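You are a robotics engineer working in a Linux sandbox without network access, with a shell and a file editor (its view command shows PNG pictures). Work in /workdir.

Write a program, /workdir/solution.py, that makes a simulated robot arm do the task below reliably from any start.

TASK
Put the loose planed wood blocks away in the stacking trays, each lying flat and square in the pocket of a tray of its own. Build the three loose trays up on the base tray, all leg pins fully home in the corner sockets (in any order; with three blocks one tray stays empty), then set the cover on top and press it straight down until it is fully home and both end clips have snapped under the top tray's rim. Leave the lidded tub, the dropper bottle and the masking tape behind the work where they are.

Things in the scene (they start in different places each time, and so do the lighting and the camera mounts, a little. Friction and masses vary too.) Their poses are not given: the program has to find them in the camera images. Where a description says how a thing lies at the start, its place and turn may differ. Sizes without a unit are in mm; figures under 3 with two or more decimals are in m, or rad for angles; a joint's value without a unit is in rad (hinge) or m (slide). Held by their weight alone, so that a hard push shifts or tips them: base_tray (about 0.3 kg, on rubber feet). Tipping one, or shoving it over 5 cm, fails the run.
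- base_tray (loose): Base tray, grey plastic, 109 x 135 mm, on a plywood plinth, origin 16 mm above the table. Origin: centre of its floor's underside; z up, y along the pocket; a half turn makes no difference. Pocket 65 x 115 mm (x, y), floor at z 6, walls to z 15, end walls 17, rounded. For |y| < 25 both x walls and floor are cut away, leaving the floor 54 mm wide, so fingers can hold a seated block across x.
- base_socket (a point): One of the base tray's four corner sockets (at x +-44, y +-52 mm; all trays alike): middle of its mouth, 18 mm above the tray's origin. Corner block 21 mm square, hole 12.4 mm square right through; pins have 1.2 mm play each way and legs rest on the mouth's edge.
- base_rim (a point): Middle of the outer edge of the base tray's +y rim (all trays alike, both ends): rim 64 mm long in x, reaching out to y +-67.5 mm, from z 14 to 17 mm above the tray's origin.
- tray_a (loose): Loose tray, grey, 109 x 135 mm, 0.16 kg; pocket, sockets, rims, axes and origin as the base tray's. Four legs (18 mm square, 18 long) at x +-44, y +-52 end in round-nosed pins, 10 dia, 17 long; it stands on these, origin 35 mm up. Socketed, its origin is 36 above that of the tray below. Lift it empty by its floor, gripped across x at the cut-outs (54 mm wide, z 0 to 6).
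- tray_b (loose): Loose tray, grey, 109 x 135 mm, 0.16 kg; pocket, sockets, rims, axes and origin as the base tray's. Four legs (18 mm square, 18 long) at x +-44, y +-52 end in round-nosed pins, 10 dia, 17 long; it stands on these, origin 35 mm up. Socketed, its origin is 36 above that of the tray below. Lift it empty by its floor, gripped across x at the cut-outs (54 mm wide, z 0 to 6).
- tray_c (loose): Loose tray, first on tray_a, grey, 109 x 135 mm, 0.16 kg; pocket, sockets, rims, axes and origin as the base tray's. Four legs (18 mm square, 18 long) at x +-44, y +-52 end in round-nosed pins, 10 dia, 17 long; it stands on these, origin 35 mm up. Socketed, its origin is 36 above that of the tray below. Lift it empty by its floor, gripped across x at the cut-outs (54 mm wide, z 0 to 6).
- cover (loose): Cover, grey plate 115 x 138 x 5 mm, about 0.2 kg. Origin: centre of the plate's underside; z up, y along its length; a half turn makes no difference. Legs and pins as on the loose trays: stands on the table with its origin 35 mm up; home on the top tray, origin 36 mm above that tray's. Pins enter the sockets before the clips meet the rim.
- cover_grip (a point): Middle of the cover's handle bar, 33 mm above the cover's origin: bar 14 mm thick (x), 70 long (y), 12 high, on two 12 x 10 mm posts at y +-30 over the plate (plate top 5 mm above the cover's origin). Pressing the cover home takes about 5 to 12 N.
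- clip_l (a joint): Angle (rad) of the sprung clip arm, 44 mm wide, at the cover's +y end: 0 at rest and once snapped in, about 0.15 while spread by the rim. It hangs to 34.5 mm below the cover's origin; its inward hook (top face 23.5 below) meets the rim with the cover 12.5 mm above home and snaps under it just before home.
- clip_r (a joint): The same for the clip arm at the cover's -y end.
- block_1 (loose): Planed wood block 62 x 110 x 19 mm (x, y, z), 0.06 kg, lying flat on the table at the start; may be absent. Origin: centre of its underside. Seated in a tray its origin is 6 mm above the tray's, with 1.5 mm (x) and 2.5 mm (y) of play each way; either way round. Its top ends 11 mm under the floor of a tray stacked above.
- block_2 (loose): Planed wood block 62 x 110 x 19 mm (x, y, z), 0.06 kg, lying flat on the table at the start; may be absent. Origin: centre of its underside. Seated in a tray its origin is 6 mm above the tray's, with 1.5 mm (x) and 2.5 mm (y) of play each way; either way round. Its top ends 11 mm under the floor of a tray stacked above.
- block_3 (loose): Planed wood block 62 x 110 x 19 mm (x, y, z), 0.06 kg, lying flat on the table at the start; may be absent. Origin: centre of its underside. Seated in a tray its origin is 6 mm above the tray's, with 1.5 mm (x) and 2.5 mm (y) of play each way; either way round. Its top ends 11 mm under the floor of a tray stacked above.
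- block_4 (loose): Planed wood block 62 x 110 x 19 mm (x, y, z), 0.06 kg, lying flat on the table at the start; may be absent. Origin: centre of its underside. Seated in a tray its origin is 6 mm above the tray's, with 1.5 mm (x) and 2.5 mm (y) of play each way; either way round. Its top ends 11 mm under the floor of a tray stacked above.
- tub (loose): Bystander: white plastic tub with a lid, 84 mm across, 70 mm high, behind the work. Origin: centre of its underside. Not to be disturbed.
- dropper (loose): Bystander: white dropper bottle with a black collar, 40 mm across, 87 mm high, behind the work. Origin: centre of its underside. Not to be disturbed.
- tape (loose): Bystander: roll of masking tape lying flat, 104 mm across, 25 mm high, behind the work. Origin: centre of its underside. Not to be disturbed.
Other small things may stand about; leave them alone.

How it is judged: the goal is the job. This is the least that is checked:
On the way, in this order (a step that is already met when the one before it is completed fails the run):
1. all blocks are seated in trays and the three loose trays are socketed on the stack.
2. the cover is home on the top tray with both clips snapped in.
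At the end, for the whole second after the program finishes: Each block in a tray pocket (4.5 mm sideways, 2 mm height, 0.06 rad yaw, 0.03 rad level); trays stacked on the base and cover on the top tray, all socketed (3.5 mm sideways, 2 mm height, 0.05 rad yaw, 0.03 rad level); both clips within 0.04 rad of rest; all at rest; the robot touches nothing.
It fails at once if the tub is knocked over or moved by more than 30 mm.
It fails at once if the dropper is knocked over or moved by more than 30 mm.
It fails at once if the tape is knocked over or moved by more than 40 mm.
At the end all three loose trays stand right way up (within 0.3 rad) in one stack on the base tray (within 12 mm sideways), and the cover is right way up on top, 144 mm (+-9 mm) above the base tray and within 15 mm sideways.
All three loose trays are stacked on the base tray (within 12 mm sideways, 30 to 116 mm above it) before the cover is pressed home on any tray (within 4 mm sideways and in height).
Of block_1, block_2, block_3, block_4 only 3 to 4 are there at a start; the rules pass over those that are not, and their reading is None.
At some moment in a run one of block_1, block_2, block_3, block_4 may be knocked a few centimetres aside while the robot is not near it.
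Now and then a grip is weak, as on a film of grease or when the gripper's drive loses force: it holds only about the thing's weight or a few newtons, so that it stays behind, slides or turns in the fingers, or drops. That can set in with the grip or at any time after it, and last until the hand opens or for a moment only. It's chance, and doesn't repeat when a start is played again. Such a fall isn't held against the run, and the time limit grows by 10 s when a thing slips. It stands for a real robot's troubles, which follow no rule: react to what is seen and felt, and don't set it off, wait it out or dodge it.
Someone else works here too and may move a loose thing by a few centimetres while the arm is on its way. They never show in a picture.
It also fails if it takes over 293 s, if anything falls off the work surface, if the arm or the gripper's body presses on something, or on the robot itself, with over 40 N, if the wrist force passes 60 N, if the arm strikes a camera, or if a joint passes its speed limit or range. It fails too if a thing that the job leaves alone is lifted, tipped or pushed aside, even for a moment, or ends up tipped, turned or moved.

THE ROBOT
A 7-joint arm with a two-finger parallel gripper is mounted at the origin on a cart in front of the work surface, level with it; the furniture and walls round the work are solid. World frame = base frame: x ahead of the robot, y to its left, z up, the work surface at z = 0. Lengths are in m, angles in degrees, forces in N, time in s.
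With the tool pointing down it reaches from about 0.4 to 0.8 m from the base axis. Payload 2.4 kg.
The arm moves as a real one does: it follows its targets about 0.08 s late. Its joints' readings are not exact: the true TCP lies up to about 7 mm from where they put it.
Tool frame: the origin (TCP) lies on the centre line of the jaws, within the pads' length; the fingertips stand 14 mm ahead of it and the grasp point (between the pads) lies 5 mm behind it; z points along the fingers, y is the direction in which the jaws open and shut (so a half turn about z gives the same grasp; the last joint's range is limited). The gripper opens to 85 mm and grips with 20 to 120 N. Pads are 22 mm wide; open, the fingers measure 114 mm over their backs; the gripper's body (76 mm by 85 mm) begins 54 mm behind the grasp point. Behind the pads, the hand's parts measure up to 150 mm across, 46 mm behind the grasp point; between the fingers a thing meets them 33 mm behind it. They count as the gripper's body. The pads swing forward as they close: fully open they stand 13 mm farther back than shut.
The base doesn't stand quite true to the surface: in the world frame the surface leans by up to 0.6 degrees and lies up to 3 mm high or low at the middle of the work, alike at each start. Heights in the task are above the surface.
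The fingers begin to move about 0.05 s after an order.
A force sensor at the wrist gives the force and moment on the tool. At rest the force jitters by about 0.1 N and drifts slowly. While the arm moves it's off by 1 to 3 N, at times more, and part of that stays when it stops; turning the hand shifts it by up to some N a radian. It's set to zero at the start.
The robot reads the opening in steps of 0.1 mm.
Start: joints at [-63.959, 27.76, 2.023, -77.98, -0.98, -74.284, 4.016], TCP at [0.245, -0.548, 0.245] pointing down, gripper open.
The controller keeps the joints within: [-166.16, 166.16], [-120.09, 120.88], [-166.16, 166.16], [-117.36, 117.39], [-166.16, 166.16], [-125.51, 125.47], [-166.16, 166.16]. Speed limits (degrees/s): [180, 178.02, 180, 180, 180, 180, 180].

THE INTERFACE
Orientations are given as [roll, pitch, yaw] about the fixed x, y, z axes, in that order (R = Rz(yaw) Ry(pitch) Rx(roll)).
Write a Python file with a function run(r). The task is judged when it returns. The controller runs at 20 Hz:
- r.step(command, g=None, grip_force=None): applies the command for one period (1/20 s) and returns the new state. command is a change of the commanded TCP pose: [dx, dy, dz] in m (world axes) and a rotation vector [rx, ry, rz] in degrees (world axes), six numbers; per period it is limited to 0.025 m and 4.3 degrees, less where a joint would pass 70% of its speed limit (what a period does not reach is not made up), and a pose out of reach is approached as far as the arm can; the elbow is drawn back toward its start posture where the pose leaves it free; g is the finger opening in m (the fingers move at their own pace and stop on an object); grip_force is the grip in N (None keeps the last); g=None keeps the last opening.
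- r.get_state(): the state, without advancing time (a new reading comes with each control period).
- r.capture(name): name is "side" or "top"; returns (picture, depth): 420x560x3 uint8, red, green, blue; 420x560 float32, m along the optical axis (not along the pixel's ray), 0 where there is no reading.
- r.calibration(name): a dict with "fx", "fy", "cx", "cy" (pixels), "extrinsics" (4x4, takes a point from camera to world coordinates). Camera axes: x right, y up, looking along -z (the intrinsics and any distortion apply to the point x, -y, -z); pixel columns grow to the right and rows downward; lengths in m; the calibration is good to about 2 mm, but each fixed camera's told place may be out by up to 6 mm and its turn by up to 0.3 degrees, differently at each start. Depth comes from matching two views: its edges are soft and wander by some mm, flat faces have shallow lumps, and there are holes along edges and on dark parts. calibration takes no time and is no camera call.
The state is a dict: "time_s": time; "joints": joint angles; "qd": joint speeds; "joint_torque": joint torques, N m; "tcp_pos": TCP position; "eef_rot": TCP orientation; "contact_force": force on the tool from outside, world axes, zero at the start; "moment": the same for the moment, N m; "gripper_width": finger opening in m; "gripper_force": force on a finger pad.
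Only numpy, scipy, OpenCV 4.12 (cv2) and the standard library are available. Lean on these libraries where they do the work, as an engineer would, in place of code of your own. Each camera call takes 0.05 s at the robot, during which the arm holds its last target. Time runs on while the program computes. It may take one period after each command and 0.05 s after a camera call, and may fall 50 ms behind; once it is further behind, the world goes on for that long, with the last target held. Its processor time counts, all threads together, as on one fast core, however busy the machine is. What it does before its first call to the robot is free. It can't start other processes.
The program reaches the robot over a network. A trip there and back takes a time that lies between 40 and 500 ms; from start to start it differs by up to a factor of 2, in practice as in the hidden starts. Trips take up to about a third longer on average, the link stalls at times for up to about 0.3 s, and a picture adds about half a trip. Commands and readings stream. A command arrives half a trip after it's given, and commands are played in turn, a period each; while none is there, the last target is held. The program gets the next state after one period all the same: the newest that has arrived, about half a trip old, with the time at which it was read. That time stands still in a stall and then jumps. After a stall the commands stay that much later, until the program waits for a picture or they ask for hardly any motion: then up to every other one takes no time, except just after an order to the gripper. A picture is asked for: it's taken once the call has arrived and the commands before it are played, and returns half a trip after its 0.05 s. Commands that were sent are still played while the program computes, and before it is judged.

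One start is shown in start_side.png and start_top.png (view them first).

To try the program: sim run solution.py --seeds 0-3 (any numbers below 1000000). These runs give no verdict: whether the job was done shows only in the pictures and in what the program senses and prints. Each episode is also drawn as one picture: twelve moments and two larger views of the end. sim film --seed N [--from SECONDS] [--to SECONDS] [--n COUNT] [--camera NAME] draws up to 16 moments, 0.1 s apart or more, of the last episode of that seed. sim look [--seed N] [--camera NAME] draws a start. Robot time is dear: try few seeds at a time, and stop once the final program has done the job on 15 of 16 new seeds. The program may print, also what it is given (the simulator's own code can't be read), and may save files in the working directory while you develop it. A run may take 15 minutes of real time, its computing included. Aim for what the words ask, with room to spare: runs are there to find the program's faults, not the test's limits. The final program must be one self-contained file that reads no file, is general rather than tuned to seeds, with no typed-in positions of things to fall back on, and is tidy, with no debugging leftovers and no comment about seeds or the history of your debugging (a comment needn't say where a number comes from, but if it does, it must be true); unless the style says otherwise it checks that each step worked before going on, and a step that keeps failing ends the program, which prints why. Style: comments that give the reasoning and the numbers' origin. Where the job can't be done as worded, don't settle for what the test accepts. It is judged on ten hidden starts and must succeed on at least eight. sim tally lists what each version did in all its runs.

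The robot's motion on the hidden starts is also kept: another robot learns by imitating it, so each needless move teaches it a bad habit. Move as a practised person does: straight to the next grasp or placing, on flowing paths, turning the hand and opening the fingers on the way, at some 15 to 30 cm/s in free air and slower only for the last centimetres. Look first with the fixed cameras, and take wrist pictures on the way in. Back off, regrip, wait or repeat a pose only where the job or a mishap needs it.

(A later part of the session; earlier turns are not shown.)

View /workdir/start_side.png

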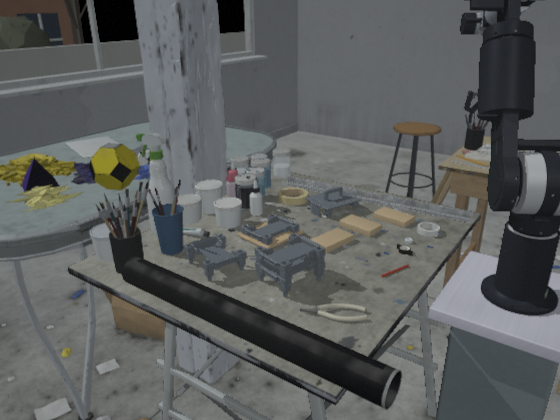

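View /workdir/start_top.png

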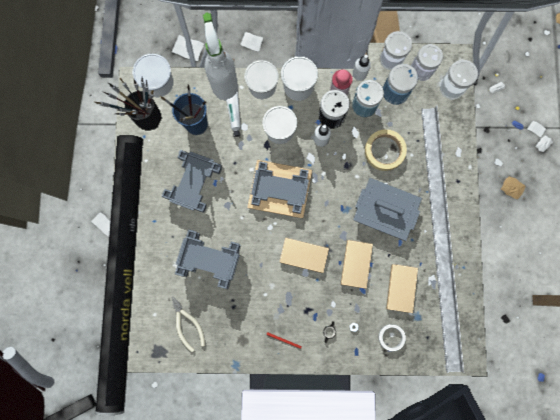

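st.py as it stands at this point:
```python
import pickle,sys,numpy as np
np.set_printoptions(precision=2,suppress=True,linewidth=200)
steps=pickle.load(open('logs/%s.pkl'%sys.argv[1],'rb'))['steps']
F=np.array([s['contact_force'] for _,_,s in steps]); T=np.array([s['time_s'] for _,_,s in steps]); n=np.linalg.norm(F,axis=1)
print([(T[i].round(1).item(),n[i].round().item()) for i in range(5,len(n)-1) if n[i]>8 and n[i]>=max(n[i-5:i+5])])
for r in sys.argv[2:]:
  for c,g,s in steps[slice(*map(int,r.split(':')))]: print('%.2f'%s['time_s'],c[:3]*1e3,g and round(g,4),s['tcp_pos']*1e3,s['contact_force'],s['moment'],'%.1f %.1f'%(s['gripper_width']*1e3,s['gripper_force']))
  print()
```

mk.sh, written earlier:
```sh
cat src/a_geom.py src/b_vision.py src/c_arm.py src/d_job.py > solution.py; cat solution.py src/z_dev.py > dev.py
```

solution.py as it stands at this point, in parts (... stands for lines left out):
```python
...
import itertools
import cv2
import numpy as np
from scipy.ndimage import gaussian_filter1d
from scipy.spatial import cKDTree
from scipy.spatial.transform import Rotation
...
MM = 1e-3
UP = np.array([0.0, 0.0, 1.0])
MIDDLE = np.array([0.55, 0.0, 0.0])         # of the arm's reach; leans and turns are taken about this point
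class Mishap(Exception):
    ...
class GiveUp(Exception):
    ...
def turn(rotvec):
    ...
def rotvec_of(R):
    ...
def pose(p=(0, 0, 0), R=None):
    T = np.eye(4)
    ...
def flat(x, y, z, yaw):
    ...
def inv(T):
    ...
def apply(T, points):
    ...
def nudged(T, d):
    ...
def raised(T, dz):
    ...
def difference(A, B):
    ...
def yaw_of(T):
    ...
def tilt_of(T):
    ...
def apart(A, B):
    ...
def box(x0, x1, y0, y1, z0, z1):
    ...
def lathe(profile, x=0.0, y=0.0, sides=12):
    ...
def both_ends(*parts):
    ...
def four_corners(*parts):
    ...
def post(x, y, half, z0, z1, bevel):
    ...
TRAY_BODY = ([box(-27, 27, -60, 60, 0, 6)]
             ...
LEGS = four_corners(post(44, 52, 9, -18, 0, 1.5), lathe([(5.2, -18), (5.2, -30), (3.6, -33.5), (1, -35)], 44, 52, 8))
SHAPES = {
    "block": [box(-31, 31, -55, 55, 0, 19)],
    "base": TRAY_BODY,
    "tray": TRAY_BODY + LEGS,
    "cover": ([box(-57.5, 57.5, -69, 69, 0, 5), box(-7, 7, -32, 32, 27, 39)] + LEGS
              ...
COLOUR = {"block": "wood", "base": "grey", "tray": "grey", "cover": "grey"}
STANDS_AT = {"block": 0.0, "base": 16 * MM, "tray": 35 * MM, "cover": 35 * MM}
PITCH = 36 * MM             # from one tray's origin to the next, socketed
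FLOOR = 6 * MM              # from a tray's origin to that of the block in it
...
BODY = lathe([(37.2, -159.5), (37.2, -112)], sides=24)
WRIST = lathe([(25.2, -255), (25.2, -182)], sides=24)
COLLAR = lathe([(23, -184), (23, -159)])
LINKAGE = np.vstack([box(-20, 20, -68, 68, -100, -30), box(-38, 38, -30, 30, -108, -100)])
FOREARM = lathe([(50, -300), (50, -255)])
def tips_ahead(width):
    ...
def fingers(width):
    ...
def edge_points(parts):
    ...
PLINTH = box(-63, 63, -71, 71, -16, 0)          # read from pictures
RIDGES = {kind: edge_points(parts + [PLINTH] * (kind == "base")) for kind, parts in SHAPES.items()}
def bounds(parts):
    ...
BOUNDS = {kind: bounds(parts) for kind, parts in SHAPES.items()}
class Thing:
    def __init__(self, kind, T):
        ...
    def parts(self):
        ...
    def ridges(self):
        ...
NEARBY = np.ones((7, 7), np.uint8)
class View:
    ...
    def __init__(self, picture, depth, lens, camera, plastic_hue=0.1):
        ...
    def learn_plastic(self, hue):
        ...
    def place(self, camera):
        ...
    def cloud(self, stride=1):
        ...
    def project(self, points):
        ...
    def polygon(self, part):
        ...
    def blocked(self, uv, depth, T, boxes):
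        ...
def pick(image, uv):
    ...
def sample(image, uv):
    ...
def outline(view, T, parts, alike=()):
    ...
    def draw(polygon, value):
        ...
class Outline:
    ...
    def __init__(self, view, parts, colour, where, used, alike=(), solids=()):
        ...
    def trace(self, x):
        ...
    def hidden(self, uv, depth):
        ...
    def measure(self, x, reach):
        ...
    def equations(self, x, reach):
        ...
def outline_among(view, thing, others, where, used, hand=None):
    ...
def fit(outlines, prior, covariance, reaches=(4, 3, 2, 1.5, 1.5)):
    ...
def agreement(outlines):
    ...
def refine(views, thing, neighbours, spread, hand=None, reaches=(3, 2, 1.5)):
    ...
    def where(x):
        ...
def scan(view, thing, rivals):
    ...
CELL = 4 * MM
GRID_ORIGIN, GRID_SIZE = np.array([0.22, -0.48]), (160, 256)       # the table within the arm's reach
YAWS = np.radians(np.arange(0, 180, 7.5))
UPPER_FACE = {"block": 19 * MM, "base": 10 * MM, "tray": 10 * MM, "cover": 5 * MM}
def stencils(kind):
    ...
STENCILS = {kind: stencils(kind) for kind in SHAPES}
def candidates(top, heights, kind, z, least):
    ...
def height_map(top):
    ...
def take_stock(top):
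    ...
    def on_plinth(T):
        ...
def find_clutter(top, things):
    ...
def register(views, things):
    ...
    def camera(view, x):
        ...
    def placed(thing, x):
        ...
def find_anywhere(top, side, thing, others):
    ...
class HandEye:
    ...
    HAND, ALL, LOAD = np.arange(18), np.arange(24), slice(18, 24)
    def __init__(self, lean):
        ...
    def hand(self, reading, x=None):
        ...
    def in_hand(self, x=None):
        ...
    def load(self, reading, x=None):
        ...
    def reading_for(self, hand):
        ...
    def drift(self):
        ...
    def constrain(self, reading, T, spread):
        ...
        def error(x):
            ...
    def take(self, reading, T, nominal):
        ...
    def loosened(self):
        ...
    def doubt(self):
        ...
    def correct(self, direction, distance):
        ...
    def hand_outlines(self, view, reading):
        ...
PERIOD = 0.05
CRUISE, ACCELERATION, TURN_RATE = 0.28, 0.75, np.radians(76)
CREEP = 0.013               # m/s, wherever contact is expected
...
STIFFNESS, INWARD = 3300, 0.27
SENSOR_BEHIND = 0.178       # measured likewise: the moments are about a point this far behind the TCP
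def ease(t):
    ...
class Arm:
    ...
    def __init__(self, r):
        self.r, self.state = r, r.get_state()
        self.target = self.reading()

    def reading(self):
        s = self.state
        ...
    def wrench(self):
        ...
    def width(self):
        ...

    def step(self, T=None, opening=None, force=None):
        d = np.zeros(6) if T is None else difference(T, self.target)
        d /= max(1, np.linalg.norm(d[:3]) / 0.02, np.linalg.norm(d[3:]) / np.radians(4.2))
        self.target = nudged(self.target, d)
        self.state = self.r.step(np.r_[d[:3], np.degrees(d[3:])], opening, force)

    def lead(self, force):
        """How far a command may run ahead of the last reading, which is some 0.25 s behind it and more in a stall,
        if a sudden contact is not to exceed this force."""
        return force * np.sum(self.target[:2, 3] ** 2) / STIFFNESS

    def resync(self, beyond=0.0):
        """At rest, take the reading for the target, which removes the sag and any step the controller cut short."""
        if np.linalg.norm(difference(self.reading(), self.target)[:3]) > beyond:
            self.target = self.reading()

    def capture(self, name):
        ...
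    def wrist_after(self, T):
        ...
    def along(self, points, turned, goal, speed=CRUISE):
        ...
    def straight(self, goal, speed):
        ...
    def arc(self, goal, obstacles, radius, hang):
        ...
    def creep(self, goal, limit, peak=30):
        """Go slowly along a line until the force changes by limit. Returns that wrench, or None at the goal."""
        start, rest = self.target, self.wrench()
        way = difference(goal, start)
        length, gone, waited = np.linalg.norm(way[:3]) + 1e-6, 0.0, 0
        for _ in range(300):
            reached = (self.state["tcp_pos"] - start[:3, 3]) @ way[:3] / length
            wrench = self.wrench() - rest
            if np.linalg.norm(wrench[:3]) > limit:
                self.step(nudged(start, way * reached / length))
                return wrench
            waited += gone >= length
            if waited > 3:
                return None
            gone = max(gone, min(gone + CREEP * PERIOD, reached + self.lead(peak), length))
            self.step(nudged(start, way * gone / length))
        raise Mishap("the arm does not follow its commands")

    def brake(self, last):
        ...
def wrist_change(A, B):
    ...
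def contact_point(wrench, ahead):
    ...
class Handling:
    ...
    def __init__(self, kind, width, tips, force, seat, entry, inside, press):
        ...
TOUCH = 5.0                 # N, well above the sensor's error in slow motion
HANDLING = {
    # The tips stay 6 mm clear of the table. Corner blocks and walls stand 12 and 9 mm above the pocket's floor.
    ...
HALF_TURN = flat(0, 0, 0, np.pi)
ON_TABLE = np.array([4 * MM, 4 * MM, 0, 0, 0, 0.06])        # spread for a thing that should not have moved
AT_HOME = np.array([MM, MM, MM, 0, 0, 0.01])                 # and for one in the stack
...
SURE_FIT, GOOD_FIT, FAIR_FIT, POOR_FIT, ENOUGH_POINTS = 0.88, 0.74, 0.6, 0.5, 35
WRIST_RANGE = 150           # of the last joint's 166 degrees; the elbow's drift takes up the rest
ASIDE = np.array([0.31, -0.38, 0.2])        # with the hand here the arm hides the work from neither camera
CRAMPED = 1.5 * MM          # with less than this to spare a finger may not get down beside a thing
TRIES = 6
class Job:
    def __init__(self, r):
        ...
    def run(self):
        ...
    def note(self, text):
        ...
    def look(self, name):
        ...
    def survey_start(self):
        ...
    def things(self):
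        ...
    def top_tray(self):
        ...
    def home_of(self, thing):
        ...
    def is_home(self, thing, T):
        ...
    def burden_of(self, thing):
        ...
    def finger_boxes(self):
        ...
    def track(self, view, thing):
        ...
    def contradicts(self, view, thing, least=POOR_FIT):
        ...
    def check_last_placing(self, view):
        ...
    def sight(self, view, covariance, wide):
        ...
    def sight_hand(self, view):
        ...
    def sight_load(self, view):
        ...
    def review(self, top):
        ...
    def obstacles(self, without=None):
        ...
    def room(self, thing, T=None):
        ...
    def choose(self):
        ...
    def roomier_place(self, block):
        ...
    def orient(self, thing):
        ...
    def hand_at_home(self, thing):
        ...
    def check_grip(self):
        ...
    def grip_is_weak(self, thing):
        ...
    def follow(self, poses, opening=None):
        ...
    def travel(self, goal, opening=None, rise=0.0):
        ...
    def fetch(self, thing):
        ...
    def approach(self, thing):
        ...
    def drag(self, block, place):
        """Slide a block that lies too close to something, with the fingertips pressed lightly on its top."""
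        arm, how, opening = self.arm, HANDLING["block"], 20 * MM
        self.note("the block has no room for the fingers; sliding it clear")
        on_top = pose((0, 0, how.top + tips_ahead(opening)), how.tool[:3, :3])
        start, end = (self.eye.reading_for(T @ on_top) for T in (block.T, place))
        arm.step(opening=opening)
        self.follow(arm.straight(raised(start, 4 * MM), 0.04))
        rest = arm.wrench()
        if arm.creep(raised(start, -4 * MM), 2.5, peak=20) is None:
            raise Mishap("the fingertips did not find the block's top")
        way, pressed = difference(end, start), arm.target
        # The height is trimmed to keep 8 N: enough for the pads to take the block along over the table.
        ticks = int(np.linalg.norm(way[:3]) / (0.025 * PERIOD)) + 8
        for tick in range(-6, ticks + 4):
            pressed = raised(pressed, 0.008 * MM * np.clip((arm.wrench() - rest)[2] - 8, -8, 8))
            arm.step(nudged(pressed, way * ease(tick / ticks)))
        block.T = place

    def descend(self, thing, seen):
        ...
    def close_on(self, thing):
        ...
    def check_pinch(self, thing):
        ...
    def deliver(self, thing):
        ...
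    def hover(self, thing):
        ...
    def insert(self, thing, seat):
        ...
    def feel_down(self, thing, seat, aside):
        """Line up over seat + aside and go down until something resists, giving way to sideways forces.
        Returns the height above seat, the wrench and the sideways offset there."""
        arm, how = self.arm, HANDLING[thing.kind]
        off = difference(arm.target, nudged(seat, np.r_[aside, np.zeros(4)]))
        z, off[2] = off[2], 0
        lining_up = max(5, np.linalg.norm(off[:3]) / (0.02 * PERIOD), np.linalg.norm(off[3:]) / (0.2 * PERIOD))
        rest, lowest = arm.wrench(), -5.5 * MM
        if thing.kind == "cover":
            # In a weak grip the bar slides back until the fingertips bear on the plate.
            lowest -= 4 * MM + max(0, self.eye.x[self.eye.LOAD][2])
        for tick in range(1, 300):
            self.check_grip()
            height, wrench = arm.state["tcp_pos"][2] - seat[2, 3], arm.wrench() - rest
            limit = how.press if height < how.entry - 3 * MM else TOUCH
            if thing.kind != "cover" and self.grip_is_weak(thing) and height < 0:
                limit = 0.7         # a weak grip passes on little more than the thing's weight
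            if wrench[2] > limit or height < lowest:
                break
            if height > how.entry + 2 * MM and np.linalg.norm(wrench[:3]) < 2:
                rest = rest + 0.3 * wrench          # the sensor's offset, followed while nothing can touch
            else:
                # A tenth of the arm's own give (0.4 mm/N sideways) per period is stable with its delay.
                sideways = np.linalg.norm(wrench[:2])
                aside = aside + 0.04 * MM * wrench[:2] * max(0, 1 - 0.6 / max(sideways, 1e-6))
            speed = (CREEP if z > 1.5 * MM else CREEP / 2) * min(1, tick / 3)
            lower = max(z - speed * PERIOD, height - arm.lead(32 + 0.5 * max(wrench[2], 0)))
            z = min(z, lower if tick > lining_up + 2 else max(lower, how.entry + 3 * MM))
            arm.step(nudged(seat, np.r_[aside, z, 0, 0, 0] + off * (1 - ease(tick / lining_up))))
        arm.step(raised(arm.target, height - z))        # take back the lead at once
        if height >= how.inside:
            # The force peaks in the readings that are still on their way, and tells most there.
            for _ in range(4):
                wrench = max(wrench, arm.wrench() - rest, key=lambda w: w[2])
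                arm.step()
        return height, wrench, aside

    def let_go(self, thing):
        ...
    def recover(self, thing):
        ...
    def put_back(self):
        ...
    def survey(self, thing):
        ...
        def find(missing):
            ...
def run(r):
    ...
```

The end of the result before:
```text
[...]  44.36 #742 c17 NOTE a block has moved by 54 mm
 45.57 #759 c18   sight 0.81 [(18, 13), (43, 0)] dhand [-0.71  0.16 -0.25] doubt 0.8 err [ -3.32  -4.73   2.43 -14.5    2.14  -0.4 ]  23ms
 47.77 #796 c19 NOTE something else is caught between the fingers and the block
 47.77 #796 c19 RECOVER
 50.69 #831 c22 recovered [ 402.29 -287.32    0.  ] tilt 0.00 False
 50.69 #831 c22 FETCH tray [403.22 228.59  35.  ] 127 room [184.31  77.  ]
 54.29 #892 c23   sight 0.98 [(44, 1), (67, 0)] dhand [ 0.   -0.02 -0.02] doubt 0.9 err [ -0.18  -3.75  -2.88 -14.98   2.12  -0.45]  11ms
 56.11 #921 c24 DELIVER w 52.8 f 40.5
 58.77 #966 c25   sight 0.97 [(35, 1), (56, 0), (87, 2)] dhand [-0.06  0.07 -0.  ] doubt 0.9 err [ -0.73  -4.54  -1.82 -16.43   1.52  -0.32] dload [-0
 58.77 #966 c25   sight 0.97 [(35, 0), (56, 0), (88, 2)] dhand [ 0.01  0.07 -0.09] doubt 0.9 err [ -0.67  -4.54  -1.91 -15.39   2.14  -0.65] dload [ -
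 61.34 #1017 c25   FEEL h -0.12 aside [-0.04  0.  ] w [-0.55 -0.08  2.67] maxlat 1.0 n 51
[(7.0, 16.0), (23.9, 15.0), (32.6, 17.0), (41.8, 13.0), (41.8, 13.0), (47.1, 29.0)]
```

```bash
cd /workdir && python3 st.py 35969_3957 743:985 | awk 'NR%3==2' | cut -c1-130; grep -A3 -B2 "moved by 10" logs/35969_3957.txt | cut -c1-150; python3 st.py 35830_7238 1010:1104 | awk 'NR%3==2' | cut -c1-130; grep -B3 "62.83.*moved" logs/35830_7238.txt | cut -c1-150
```

```text
44.78 [0. 0. 0.] 0.02 [ 409.4  -278.38   40.37] [-0.27  0.29 -0.03] [-0.02  0.01  0.01] 68.0 0.0
44.93 [ 0.21  0.25 -0.85] None [ 409.1  -278.22   40.21] [-0.23  0.3   0.01] [0.01 0.02 0.01] 68.0 0.0
45.08 [-0.    0.01 -0.76] None [ 408.79 -278.36   39.97] [-0.4   0.04 -0.01] [-0.02  0.01 -0.01] 52.4 0.0
45.25 [0. 0. 0.] None [ 409.69 -277.95   38.6 ] [-0.18  0.06  0.12] [-0.01  0.02  0.02] 27.2 0.0
45.39 [0. 0. 0.] None [ 409.5  -277.73   36.14] [-0.4   0.22  0.11] [-0.02  0.02  0.01] 20.0 0.0
45.53 [ 0.    0.   -0.15] None [ 409.28 -277.94   35.47] [-0.38  0.06 -0.06] [0.01 0.01 0.01] 20.0 0.0
45.70 [ 0.    0.   -0.14] None [ 409.12 -277.83   35.01] [-0.05  0.26  0.09] [-0.    0.02 -0.  ] 20.0 0.0
45.85 [ 0.    0.   -0.15] None [ 409.04 -277.79   34.56] [-0.26  0.18 -0.03] [ 0.01 -0.02  0.01] 20.0 0.0
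46.00 [ 0.    0.   -0.15] None [ 409.05 -277.78   34.17] [-0.32  0.23  0.07] [-0.01  0.02 -0.  ] 20.0 0.0
46.14 [ 0.    0.   -0.03] None [ 409.19 -277.84   34.05] [-0.35  0.15  0.24] [-0.01  0.01  0.01] 20.0 0.0
46.29 [ 0.    0.   -0.14] None [ 409.24 -277.86   33.73] [-0.23  0.15  0.04] [-0.01  0.    0.01] 20.0 0.0
46.45 [ 0.    0.   -0.04] None [ 409.26 -277.87   33.59] [-0.33  0.15  0.13] [0.01 0.01 0.  ] 20.0 0.0
46.60 [ 0.    0.   -0.06] None [ 409.3  -277.89   33.38] [-0.38  0.17 -0.01] [ 0.01  0.02 -0.01] 20.0 0.0
46.74 [ 0.    0.   -0.09] None [ 409.26 -277.86   33.11] [-0.42  0.2   0.17] [0.01 0.01 0.01] 20.0 0.0
46.90 [ 0.    0.   -0.02] None [ 409.29 -277.89   33.03] [-0.3   0.22  0.18] [0.   0.01 0.02] 20.0 0.0
47.02 [ 0.    0.   -0.11] None [ 409.28 -277.87   32.76] [-0.35  0.36  0.22] [0.   0.02 0.  ] 20.0 0.0
47.20 [ 0.    0.   -0.07] None [ 409.27 -277.87   32.58] [-0.2   0.21  0.16] [ 0.02  0.03 -0.  ] 20.0 0.0
47.34 [ 0.    0.   -0.07] None [ 409.29 -277.89   32.4 ] [-0.39  0.21  0.12] [0.   0.01 0.  ] 20.0 0.0
47.49 [ 0.    0.   -0.12] None [ 409.27 -277.87   32.14] [-0.43  0.08 -0.  ] [0.   0.02 0.01] 20.0 0.0
47.63 [ 0.    0.   -0.05] None [ 409.28 -277.88   32.04] [-0.38  0.1  -0.02] [-0.01  0.02 -0.  ] 20.0 0.0
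47.77 [ 0.    0.   -0.05] None [ 409.29 -277.88   31.82] [-0.36  0.16  0.18] [-0.    0.01  0.01] 20.0 0.0
47.93 [ 0.    0.   -0.07] None [ 409.24 -277.85   31.53] [-0.45  0.17 -0.07] [-0.    0.01 -0.01] 20.0 0.0
48.06 [0. 0. 0.] None [ 409.29 -277.88   31.5 ] [-0.35  0.13  0.16] [-0.01  0.01  0.02] 20.0 0.0
48.25 [ 0.   0.  -0.1] None [ 409.31 -277.89   31.19] [-0.42  0.12 -0.02] [-0.    0.   -0.02] 20.0 0.0
48.40 [ 0.    0.   -0.08] None [ 409.24 -277.86   30.97] [-0.44  0.07 -0.  ] [-0.01  0.01  0.01] 20.0 0.0
48.53 [ 0.    0.   -0.03] None [ 409.29 -277.88   30.87] [-0.35  0.21  0.17] [ 0.    0.01 -0.01] 20.0 0.0
48.69 [ 0.    0.   -0.07] None [ 409.28 -277.88   30.61] [-0.31  0.21  0.1 ] [-0.02  0.04 -0.01] 20.0 0.0
48.85 [ 0.    0.   -0.07] None [ 409.25 -277.86   30.38] [-0.34  0.2   0.05] [-0.    0.02  0.  ] 20.0 0.0
48.99 [ 0.    0.   -0.07] None [ 409.25 -277.87   30.22] [-0.5   0.43  1.49] [0.05 0.04 0.02] 20.0 0.7
49.12 [ 0.  0. -0.] None [ 409.27 -277.88   30.2 ] [-0.79  0.76  2.63] [ 0.12  0.09 -0.01] 20.0 1.3
49.30 [ 0.    0.   -0.02] None [ 409.35 -277.98   30.18] [-1.19  1.07  6.18] [0.24 0.18 0.  ] 20.0 3.1
49.41 [ 0.    0.   -0.02] None [ 409.37 -278.     30.18] [-1.13  1.    5.32] [0.21 0.15 0.01] 20.0 2.7
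49.56 [-0.02  0.11 -0.06] None [ 409.8  -278.23   31.16] [-0.16  0.18  0.11] [-0.01 -0.   -0.  ] 20.0 0.0
49.73 [-0.14  0.66 -0.06] None [ 409.46 -277.98   31.04] [-0.37  0.23  0.21] [0.01 0.01 0.  ] 20.0 0.0
49.90 [-0.22  1.03 -0.05] None [ 409.2  -277.71   30.83] [-0.25  0.11  0.09] [-0.01  0.01  0.  ] 20.0 0.0
49.94 [-0.26  1.24 -0.05] None [ 409.03 -277.47   30.8 ] [ 0.07 -0.01  0.16] [ 0.01 -0.01 -0.  ] 20.0 0.0
50.19 [-0.27  1.27 -0.05] None [ 407.65 -274.26   30.63] [-0.34  0.24 -0.11] [ 0.01 -0.01 -0.01] 20.0 0.0
50.35 [-0.24  1.12 -0.05] None [ 407.49 -270.95   30.51] [-0.32  0.56  0.18] [-0.   -0.01 -0.01] 20.0 0.0
50.49 [-0.17  0.8  -0.06] None [ 406.92 -267.01   30.34] [-0.13 -0.08  0.55] [-0.04  0.01  0.  ] 20.0 0.3
50.62 [-0.07  0.31 -0.05] None [ 406.63 -263.7    30.36] [-0.25 -0.45  2.03] [-0.09 -0.   -0.01] 20.0 1.0
50.77 [ 0.    0.   -0.03] None [ 406.31 -260.66   30.36] [-0.1  -0.87  4.61] [-0.13 -0.01  0.01] 20.0 2.3
50.92 [0.   0.   0.63] None [ 406.14 -258.89   30.37] [-0.13 -1.31  6.71] [-0.2  -0.01 -0.  ] 20.0 3.2
51.10 [-0.   -0.    2.82] None [ 406.11 -258.5    30.36] [-0.41 -1.4   7.67] [-0.19  0.04 -0.  ] 20.0 3.8
51.24 [-0.03 -0.03  1.13] None [ 405.73 -258.05   30.79] [-0.16  0.05 -0.04] [-0.    0.02 -0.  ] 20.0 0.0
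51.40 [-0.   -0.   -0.29] None [ 404.17 -256.74   37.08] [-0.26  0.18 -0.02] [ 0.02  0.03 -0.  ] 20.0 0.0
51.91 [0. 0. 0.] 0.068 [ 405.08 -258.13   41.14] [-0.29  0.14  0.15] [-0.   -0.01 -0.  ] 47.0 0.0
52.05 [ 0.27 -0.79 -0.75] None [ 405.08 -258.14   41.  ] [-0.24  0.23 -0.01] [-0.01  0.    0.  ] 67.7 0.0
52.21 [ 0.69 -2.08 -0.99] None [ 404.88 -258.57   40.89] [-0.41  0.31  0.22] [-0.01  0.02 -0.01] 68.2 0.0
52.37 [-0.    0.03 -2.19] None [ 405.36 -260.39   39.09] [-0.72  0.62  0.03] [ 0.02  0.01 -0.02] 68.0 0.0
52.38 [-0.    0.01 -0.63] None [ 405.58 -260.9    38.79] [-0.41  0.51  0.44] [0.02 0.02 0.01] 68.0 0.0
52.65 [0. 0. 0.] None [ 407.97 -268.72   33.29] [-0.6   0.4  -0.09] [-0.01  0.02 -0.01] 68.0 0.0
52.82 [0. 0. 0.] None [ 409.45 -269.04   31.69] [-0.54  0.31  0.61] [0.01 0.02 0.01] 68.0 0.0
52.98 [-0.    0.   -0.05] None [ 408.8  -268.14   27.7 ] [-0.31  0.16 -0.33] [-0.01  0.01 -0.01] 68.0 0.0
53.12 [-0.    0.   -0.07] None [ 408.55 -267.93   27.32] [-0.26  0.14  0.25] [ 0.01  0.01 -0.01] 68.0 0.0
53.25 [-0.    0.   -0.05] None [ 408.54 -267.85   27.15] [-0.27  0.25  0.05] [ 0.01  0.03 -0.01] 68.0 0.0
53.42 [-0.    0.01 -0.39] None [ 408.62 -267.83   26.48] [-0.25  0.13  0.15] [-0.01  0.03 -0.  ] 68.0 0.0
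53.57 [-0.    0.   -0.08] None [ 408.51 -267.95   26.22] [-0.27  0.1   0.15] [-0.    0.02  0.01] 68.0 0.0
53.73 [-0.    0.   -0.22] None [ 408.43 -267.96   25.5 ] [-0.21  0.35  0.31] [-0.    0.01 -0.  ] 68.0 0.0
53.87 [-0.    0.   -0.15] None [ 408.35 -267.93   25.1 ] [-0.28  0.02  0.19] [-0.01  0.02  0.01] 68.0 0.0
54.02 [-0.    0.   -0.16] None [ 408.41 -267.98   24.58] [-0.16  0.25 -0.03] [-0.01 -0.    0.02] 68.0 0.0
54.16 [-0.    0.   -0.16] None [ 408.31 -267.91   23.96] [-0.3   0.15  0.12] [ 0.01  0.03 -0.01] 68.0 0.0
54.31 [-0.    0.   -0.06] None [ 408.37 -267.96   23.64] [-0.49  0.03  0.13] [-0.01  0.01 -0.  ] 68.0 0.0
54.48 [-0.    0.   -0.22] None [ 408.31 -267.9    22.89] [-0.28  0.1   0.17] [ 0.    0.02 -0.01] 68.0 0.0
54.61 [-0.    0.   -0.11] None [ 408.36 -267.94   22.51] [-0.28  0.23  0.22] [-0.01  0.01 -0.01] 68.0 0.0
54.75 [-0.    0.   -0.18] None [ 408.33 -267.9    21.8 ] [-0.31 -0.01  0.18] [-0.01  0.01 -0.  ] 68.0 0.0
54.92 [-0.    0.   -0.18] None [ 408.35 -267.92   21.31] [-0.13  0.11  0.09] [ 0.   -0.   -0.02] 68.0 0.0
55.08 [-0.    0.   -0.19] None [ 408.35 -267.91   20.72] [-0.35 -0.07  0.03] [-0.    0.01  0.  ] 68.0 0.0
55.22 [-0.   0.  -0.2] None [ 408.32 -267.88   20.19] [-0.3   0.03  0.22] [-0.01  0.   -0.  ] 68.0 0.0
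55.38 [-0.    0.   -0.15] None [ 408.36 -267.9    19.69] [-0.17  0.04  0.22] [-0.    0.03  0.01] 68.0 0.0
55.52 [-0.    0.   -0.21] None [ 408.33 -267.86   19.11] [-0.37  0.12  0.22] [ 0.    0.02 -0.  ] 68.0 0.0
55.66 [-0.    0.   -0.15] None [ 408.34 -267.87   18.67] [-0.29  0.26  0.14] [-0.03  0.02  0.02] 68.0 0.0
55.82 [-0.    0.   -0.31] None [ 408.34 -267.86   18.04] [-0.33  0.03  0.22] [ 0.    0.02 -0.01] 68.0 0.0
55.97 [-0.    0.   -0.18] None [ 408.33 -267.85   17.57] [-0.38  0.23  0.26] [-0.    0.01  0.01] 68.0 0.0
56.12 [-0.    0.   -0.33] None [ 408.35 -267.85   16.97] [-0.34  0.01  0.39] [ 0.    0.01 -0.01] 68.0 0.0
56.27 [-0.    0.   -0.13] None [ 408.33 -267.84   16.51] [-0.32 -0.02  0.07] [0.   0.02 0.01] 68.0 0.0
56.42 [-0.    0.   -0.18] None [ 408.36 -267.84   15.98] [-0.29  0.08  0.22] [0.01 0.03 0.01] 68.0 0.0
56.58 [-0.    0.   -0.19] None [ 408.31 -267.8    15.37] [-0.29  0.27  0.13] [ 0.    0.01 -0.01] 68.0 0.0
56.67 [-0.    0.   -0.09] None [ 408.34 -267.82   15.17] [-0.18  0.29  0.09] [ 0.01  0.02 -0.  ] 68.0 0.0
56.87 [-0.    0.01 -0.47] None [ 408.32 -267.79   14.31] [-0.33  0.35  0.04] [-0.   -0.01  0.  ] 68.0 0.0
57.01 [0. 0. 0.] None [ 408.32 -267.79   14.04] [-0.27  0.21  0.26] [-0.02  0.02 -0.01] 68.0 0.0
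57.15 [0. 0. 0.] 0.066 [ 408.4  -267.83   13.53] [-0.33 -0.02  0.02] [0.   0.01 0.01] 68.0 0.0
 51.87 #878 c19   sight 0.91 [(19, 6), (51, 0)] dhand [-0.05 -0.04 -0.2 ] doubt 0.9 err [ -3.33  -3.76   2.11 -14.69  -0.52  -3.23]  23ms
 51.87 #878 c19    refine side block d [ 2.93 -9.7   0.    0.    0.   -7.18] score 0.99 n 73  7ms
 51.87 #878 c19 NOTE a block has moved by 10 mm
 51.87 #878 c19    refine side tray d [ 0.   -0.13  0.3   0.    0.   -6.55] score 0.99 n 68  12ms
 57.54 #984 c20    refine top tray d [ 0.48 -1.36  0.    0.    0.   -4.31] score 0.96 n 141  19ms
 57.54 #984 c20    refine top tray d [-0.09 -0.04  0.52  0.    0.    1.47] score 0.97 n 137  16ms
57.93 [0. 0. 0.] 0.02 [466.16 158.46  45.26] [ 0.42 -0.27  0.65] [-0.    0.01  0.02] 68.0 0.0
58.06 [ 0.21 -0.24 -0.87] None [465.99 158.37  45.04] [ 0.49 -0.38  0.19] [-0.04  0.    0.01] 66.6 0.0
58.23 [-0.    0.01 -0.84] None [465.78 158.49  43.94] [ 0.4  -0.29  0.71] [-0.03  0.01  0.01] 41.1 0.0
58.35 [0. 0. 0.] None [466.14 158.19  41.51] [ 0.23 -0.43  0.6 ] [-0.02  0.    0.02] 23.5 0.0
58.52 [ 0.    0.   -0.65] None [465.7  157.89  38.69] [ 0.37 -0.44  0.45] [-0.03  0.01  0.02] 20.0 0.0
58.68 [ 0.    0.   -0.01] None [466.14 157.94  38.6 ] [ 0.4  -0.37  0.84] [-0.01  0.01  0.01] 20.0 0.0
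58.83 [ 0.    0.   -0.39] None [465.98 157.89  37.53] [ 0.45 -0.37  0.59] [-0.03  0.02  0.01] 20.0 0.0
58.97 [ 0.    0.   -0.04] None [466.13 157.89  37.31] [ 0.48 -0.29  0.54] [-0.03  0.01 -0.  ] 20.0 0.0
59.13 [ 0.    0.   -0.26] None [466.   157.84  36.26] [ 0.45 -0.33  0.59] [-0.02  0.    0.01] 20.0 0.0
59.27 [ 0.   0.  -0.1] None [466.11 157.85  35.9 ] [ 0.4  -0.4   0.68] [-0.02  0.01  0.02] 20.0 0.0
59.42 [ 0.    0.   -0.41] None [466.01 157.82  34.98] [ 0.38 -0.29  0.73] [-0.03  0.    0.02] 20.0 0.0
59.58 [ 0.    0.   -0.12] None [466.09 157.84  34.53] [ 0.42 -0.42  0.59] [-0.03  0.    0.03] 20.0 0.0
59.73 [0.   0.   0.02] None [466.14 157.83  34.29] [-2.54 -0.28 12.5 ] [-0.03  0.54  0.01] 20.0 6.0
59.88 [0.   0.   0.05] None [466.14 157.83  34.32] [-2.47 -0.37  9.  ] [-0.01  0.51  0.01] 20.0 4.2
60.02 [0. 0. 0.] None [466.18 157.83  34.31] [-1.94 -0.24  9.83] [-0.02  0.46  0.01] 20.0 4.6
60.17 [ 0.25 -0.31  0.01] None [466.19 157.84  34.31] [-2.18 -0.31  9.08] [-0.04  0.47  0.  ] 20.0 4.3
60.33 [ 0.5  -0.62  0.01] None [466.21 157.81  34.31] [-2.43  0.47 10.46] [0.11 0.51 0.02] 20.0 5.0
60.47 [ 0.69 -0.86  0.03] None [466.6  157.31  34.28] [-1.69  2.93 14.36] [0.59 0.36 0.02] 20.0 6.9
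60.62 [ 0.83 -1.03 -0.05] None [468.03 154.74  34.35] [0.16 0.23 1.97] [0.05 0.03 0.01] 20.0 0.8
60.77 [ 0.92 -1.13 -0.07] None [470.26 151.47  34.44] [ 0.69 -0.23  0.3 ] [-0.03  0.03  0.01] 20.0 0.0
60.92 [ 0.94 -1.16 -0.07] None [473.29 148.38  34.52] [ 0.56 -0.32  0.47] [-0.01  0.01  0.02] 20.0 0.0
61.08 [ 0.92 -1.13 -0.07] None [476.2  145.04  34.42] [ 0.04 -0.08  0.14] [-0.03  0.02  0.03] 20.0 0.0
61.23 [ 0.83 -1.03 -0.07] None [479.24 141.44  34.27] [ 0.05 -0.11  0.66] [ 0.03  0.04 -0.  ] 20.0 0.2
61.38 [ 0.69 -0.86 -0.06] None [481.88 138.48  34.23] [-0.11  0.47  2.6 ] [0.06 0.1  0.02] 20.0 1.1
61.53 [ 0.5  -0.62 -0.04] None [484.52 135.49  34.19] [-0.5   0.63  5.36] [0.16 0.17 0.01] 20.0 2.4
61.68 [ 0.25 -0.31 -0.02] None [486.53 133.21  34.16] [-0.83  0.76  6.51] [0.24 0.24 0.01] 20.0 3.2
61.83 [ 0.    0.   -0.01] None [487.84 131.71  34.15] [-0.96  0.91  7.3 ] [0.24 0.26 0.01] 20.0 3.4
61.98 [0.   0.   0.22] None [488.45 131.02  34.14] [-1.2   1.1   8.25] [0.29 0.31 0.01] 20.0 4.0
62.12 [0.   0.   2.28] None [488.46 131.02  34.12] [-1.63  1.34 12.19] [ 0.3   0.4  -0.01] 20.0 5.8
62.28 [-0.01 -0.02  1.85] None [487.99 130.65  34.66] [ 0.62 -0.12  0.05] [-0.03 -0.    0.01] 20.0 0.0
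62.42 [-0.   -0.   -0.56] None [487.14 130.4   40.46] [ 0.43 -0.62  0.34] [-0.03  0.01  0.02] 20.0 0.0
62.58 [0. 0. 0.] 0.085 [488.47 130.83  46.01] [ 0.41 -0.43  0.58] [-0.02  0.02  0.02] 20.0 0.0
 57.88 #1010 c26 NOTE the block has no room for the fingers; sliding it clear
 62.83 #1104 c27   sight 0.99 [(37, 0), (55, 0)] dhand [ 0.01 -0.14  0.07] doubt 0.8 err [ -0.87  -8.47  -1.75 -14.85  -1.67  -8.29]  15ms
 62.83 #1104 c27    refine side block d [-9.91 11.6   0.    0.    0.    6.37] score 0.98 n 51  8ms
 62.83 #1104 c27 NOTE a block has moved by 15 mm
```

```bash
cd /workdir && python3 - <<'E'
def sub(f,a,b):
    s=open(f).read(); assert a in s,a; open(f,'w').write(s.replace(a,b))
sub('src/c_arm.py','''        self.target = self.reading()

    def reading''','''        self.target = self.reading()
        self.fresh = True           # the last reading is a new one: the link has not stalled

    def reading''')
sub('src/c_arm.py','''        self.state = self.r.step(np.r_[d[:3], np.degrees(d[3:])], opening, force)
''','''        before = self.state["time_s"]
        self.state = self.r.step(np.r_[d[:3], np.degrees(d[3:])], opening, force)
        self.fresh = self.state["time_s"] > before
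''')
s=open('src/c_arm.py').read(); a=s.index("    def lead(self"); b=s.index("    def resync")
s=s[:a]+'''    def stride(self, speed, lead, peak, wrench):
        """How far to go on toward a contact in this period. The commands lead the last reading by some 0.25 s, and
        by more in a stall; that lead is kept so short that a sudden contact stays below peak. Friction in the joints
        can use up all of it, so while nothing is felt the arm keeps going slowly."""
        allowed = peak * np.sum(self.target[:2, 3] ** 2) / STIFFNESS - lead
        least = CREEP / 4 * PERIOD if self.fresh and np.linalg.norm(wrench[:3]) < 2 else 0
        return min(speed * PERIOD, max(allowed, least))

'''+s[b:]
open('src/c_arm.py','w').write(s)
sub('src/c_arm.py',"gone = max(gone, min(gone + CREEP * PERIOD, reached + self.lead(peak), length))","gone = min(gone + self.stride(CREEP, gone - reached, peak, wrench), length)")
sub('src/d_job.py',"lower = max(z - speed * PERIOD, height - arm.lead(32 + 0.5 * max(wrench[2], 0)))","lower = z - arm.stride(speed, height - z, 32 + 0.5 * max(wrench[2], 0), wrench)")
s=open('src/d_job.py').read(); a=s.index("        # The height is trimmed to keep 8 N"); b=s.index("        block.T = place")
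s=s[:a]+'''        # The height is trimmed to keep 8 N; from half of that on, the pads take the block along over the table.
        ticks, done = int(np.linalg.norm(way[:3]) / (0.025 * PERIOD)) + 8, 0
        for _ in range(ticks + 80):
            force = (arm.wrench() - rest)[2]
            pressed = raised(pressed, 0.008 * MM * np.clip(force - 8, -8, 8))
            done += force > 4
            arm.step(nudged(pressed, way * ease(done / ticks)))
            if done > ticks + 2:
                break
'''+s[b:]
open('src/d_job.py','w').write(s)
E
sh mk.sh; grep -n "\.lead\|stride" solution.py; python3 - <<'E'
s=open('dev.py').read()
open('deva.py','w').write(s.replace('#INJECT',"def _stop(j,t):\n    if len(j.stack)>=6: raise GiveUp('test over')\nwrap('fetch',_stop)\n"))
E
sim run deva.py --seeds 207,203; for t in $(ls -t logs/*.txt | head -2); do grep -E "FEEL|NOTE|FETCH|DELIV" $t | cut -c1-120; python3 st.py $(basename $t .txt); done
```

```text
227:    def cloud(self, stride=1):
229:        c, d = self.lens, self.depth[::stride, ::stride]
230:        v, u = np.mgrid[:self.depth.shape[0]:stride, :self.depth.shape[1]:stride]
712:    def stride(self, speed, lead, peak, wrench):
800:            gone = min(gone + self.stride(CREEP, gone - reached, peak, wrench), length)
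1342:            lower = z - arm.stride(speed, height - z, 32 + 0.5 * max(wrench[2], 0), wrench)
seed 207: ran (59.92 s, 0.34 s of it while the program computed)
  peaks (forces smoothed over 0.04 s; joint_speed as a share of its limit): {'wrist_N': 20.72, 'joint_speed': 0.38}; upsets: ['base_tray was moved 16 mm at 3.0 s', 'block_3 knocked at 38.5 s']
  printed:
    6.6 s: a base has moved by 17 mm
    10.9 s: the block caught 10 mm above home
    44.6 s: a block has moved by 54 mm
    45.8 s: the block has no room for the fingers; sliding it clear
    Stopped: test over.
    log 35969_3957 wall [239.9045534133911, 105.20199465751648] 992 22
seed 203: ran (56.23 s, 0.36 s of it while the program computed)
  peaks (forces smoothed over 0.04 s; joint_speed as a share of its limit): {'wrist_N': 21.58, 'joint_speed': 0.35}; upsets: ['block_1 was moved 23 mm at 2.6 s', 'block_4 knocked at 14.3 s']
  printed:
    3.8 s: a block has moved by 21 mm
    4.8 s: the block has no room for the fingers; sliding it clear
    30.6 s: a block has moved by 38 mm
    Stopped: test over.
    log 36392_6627 wall [225.27416491508484, 90.30880308151245] 940 21
seed 203 drawn, picture: /workdir/pics/film_97_203.png
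seed 207 drawn, picture: /workdir/pics/film_97_207.png
2 run
  0.60 #0 c1 FETCH block [441.32 -97.66   0.  ] 126 room [48.69 85.  ]
  6.58 #100 c3 NOTE a base has moved by 17 mm
  7.39 #107 c4 DELIVER w 61.5 f 28.9
 10.92 #168 c5   FEEL h 10.00 aside [-0.03  0.01] w [-5.03  1.36 17.44] maxlat 5.6 n 27
 10.92 #168 c5 NOTE the block caught 10 mm above home
 13.51 #220 c5   FEEL h -0.54 aside [-1.6   0.36] w [-1.46 -0.06  6.7 ] maxlat 2.0 n 43
 13.71 #224 c5 FETCH tray [403.34 228.76  71.  ] 127 room [214.89  77.  ]
 18.82 #304 c8 DELIVER w 52.7 f 41.6
 24.06 #401 c9   FEEL h 0.55 aside [-0.12  0.64] w [0.31 1.11 5.66] maxlat 1.7 n 48
 24.21 #405 c9 FETCH block [420.64  66.12   0.  ] 40 room [48.37 85.  ]
 28.28 #469 c11 DELIVER w 61.3 f 32.6
 32.86 #555 c12   FEEL h 0.54 aside [-0.  0.] w [-1.18  0.44  7.15] maxlat 1.8 n 49
 33.12 #559 c12 FETCH tray [ 614.12 -199.04   35.  ] 120 room [362.92  77.  ]
 37.02 #618 c14 DELIVER w 52.8 f 40.0
 41.52 #701 c15   FEEL h 3.18 aside [-0.65  0.9 ] w [-1.67  1.27  6.41] maxlat 2.9 n 49
 42.09 #705 c16 FETCH block [ 433.54 -236.02    0.  ] 101 room [26.17 85.  ]
 44.58 #747 c17 NOTE a block has moved by 54 mm
 45.79 #764 c18 NOTE the block has no room for the fingers; sliding it clear
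 53.41 #901 c20 DELIVER w 61.3 f 32.5
 58.20 #988 c21   FEEL h 0.32 aside [-0.  0.] w [-0.01  0.57  5.96] maxlat 1.1 n 41
[(7.1, 22.0), (10.9, 18.0), (13.7, 16.0), (24.3, 15.0), (28.2, 20.0), (33.3, 20.0), (41.7, 15.0), (48.2, 22.0), (49.9, 8.0), (49.9, 8.0), (49.9, 8.0), (53.4, 20.0), (53.6, 18.0)]
  0.52 #0 c1 FETCH block [ 505.14 -111.77    0.  ] 100 room [12.21 85.  ]
  3.84 #55 c2 NOTE a block has moved by 21 mm
  4.80 #68 c3 NOTE the block has no room for the fingers; sliding it clear
 13.39 #219 c6 DELIVER w 61.2 f 32.6
 18.19 #307 c7   FEEL h 0.64 aside [-0.03  0.01] w [-1.48  0.29  6.39] maxlat 2.1 n 53
 18.41 #311 c7 FETCH tray [ 655.53 -155.06   71.  ] 159 room [153.11  77.  ]
 22.20 #370 c9 DELIVER w 52.7 f 41.0
 27.08 #458 c10   FEEL h 0.36 aside [-0.  0.] w [-1.27  0.37  6.29] maxlat 2.3 n 55
 27.27 #462 c10 FETCH block [444.42 121.11   0.  ] 50 room [36.13 85.  ]
 30.65 #515 c12 NOTE a block has moved by 38 mm
 31.07 #522 c12 DELIVER w 61.2 f 32.7
 35.12 #597 c13   FEEL h 0.91 aside [0. 0.] w [-0.98  0.46  5.47] maxlat 1.5 n 41
 35.33 #601 c13 FETCH tray [ 652.43 -153.94   35.  ] 159 room [148.77  77.  ]
 38.88 #659 c15 DELIVER w 52.8 f 39.3
 45.15 #776 c16   FEEL h 0.33 aside [-0. -0.] w [-1.38  0.25  6.33] maxlat 2.1 n 82
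 45.33 #780 c16 FETCH block [428.72 -14.08   0.  ] 90 room [143.52  85.  ]
 49.31 #846 c18 DELIVER w 61.3 f 31.4
 54.14 #936 c19   FEEL h -0.18 aside [0. 0.] w [-0.18  0.02  1.7 ] maxlat 0.5 n 50
[(7.0, 13.0), (8.4, 8.0), (8.9, 8.0), (18.5, 22.0), (27.2, 14.0), (31.0, 20.0), (35.2, 15.0), (45.4, 17.0)]
```

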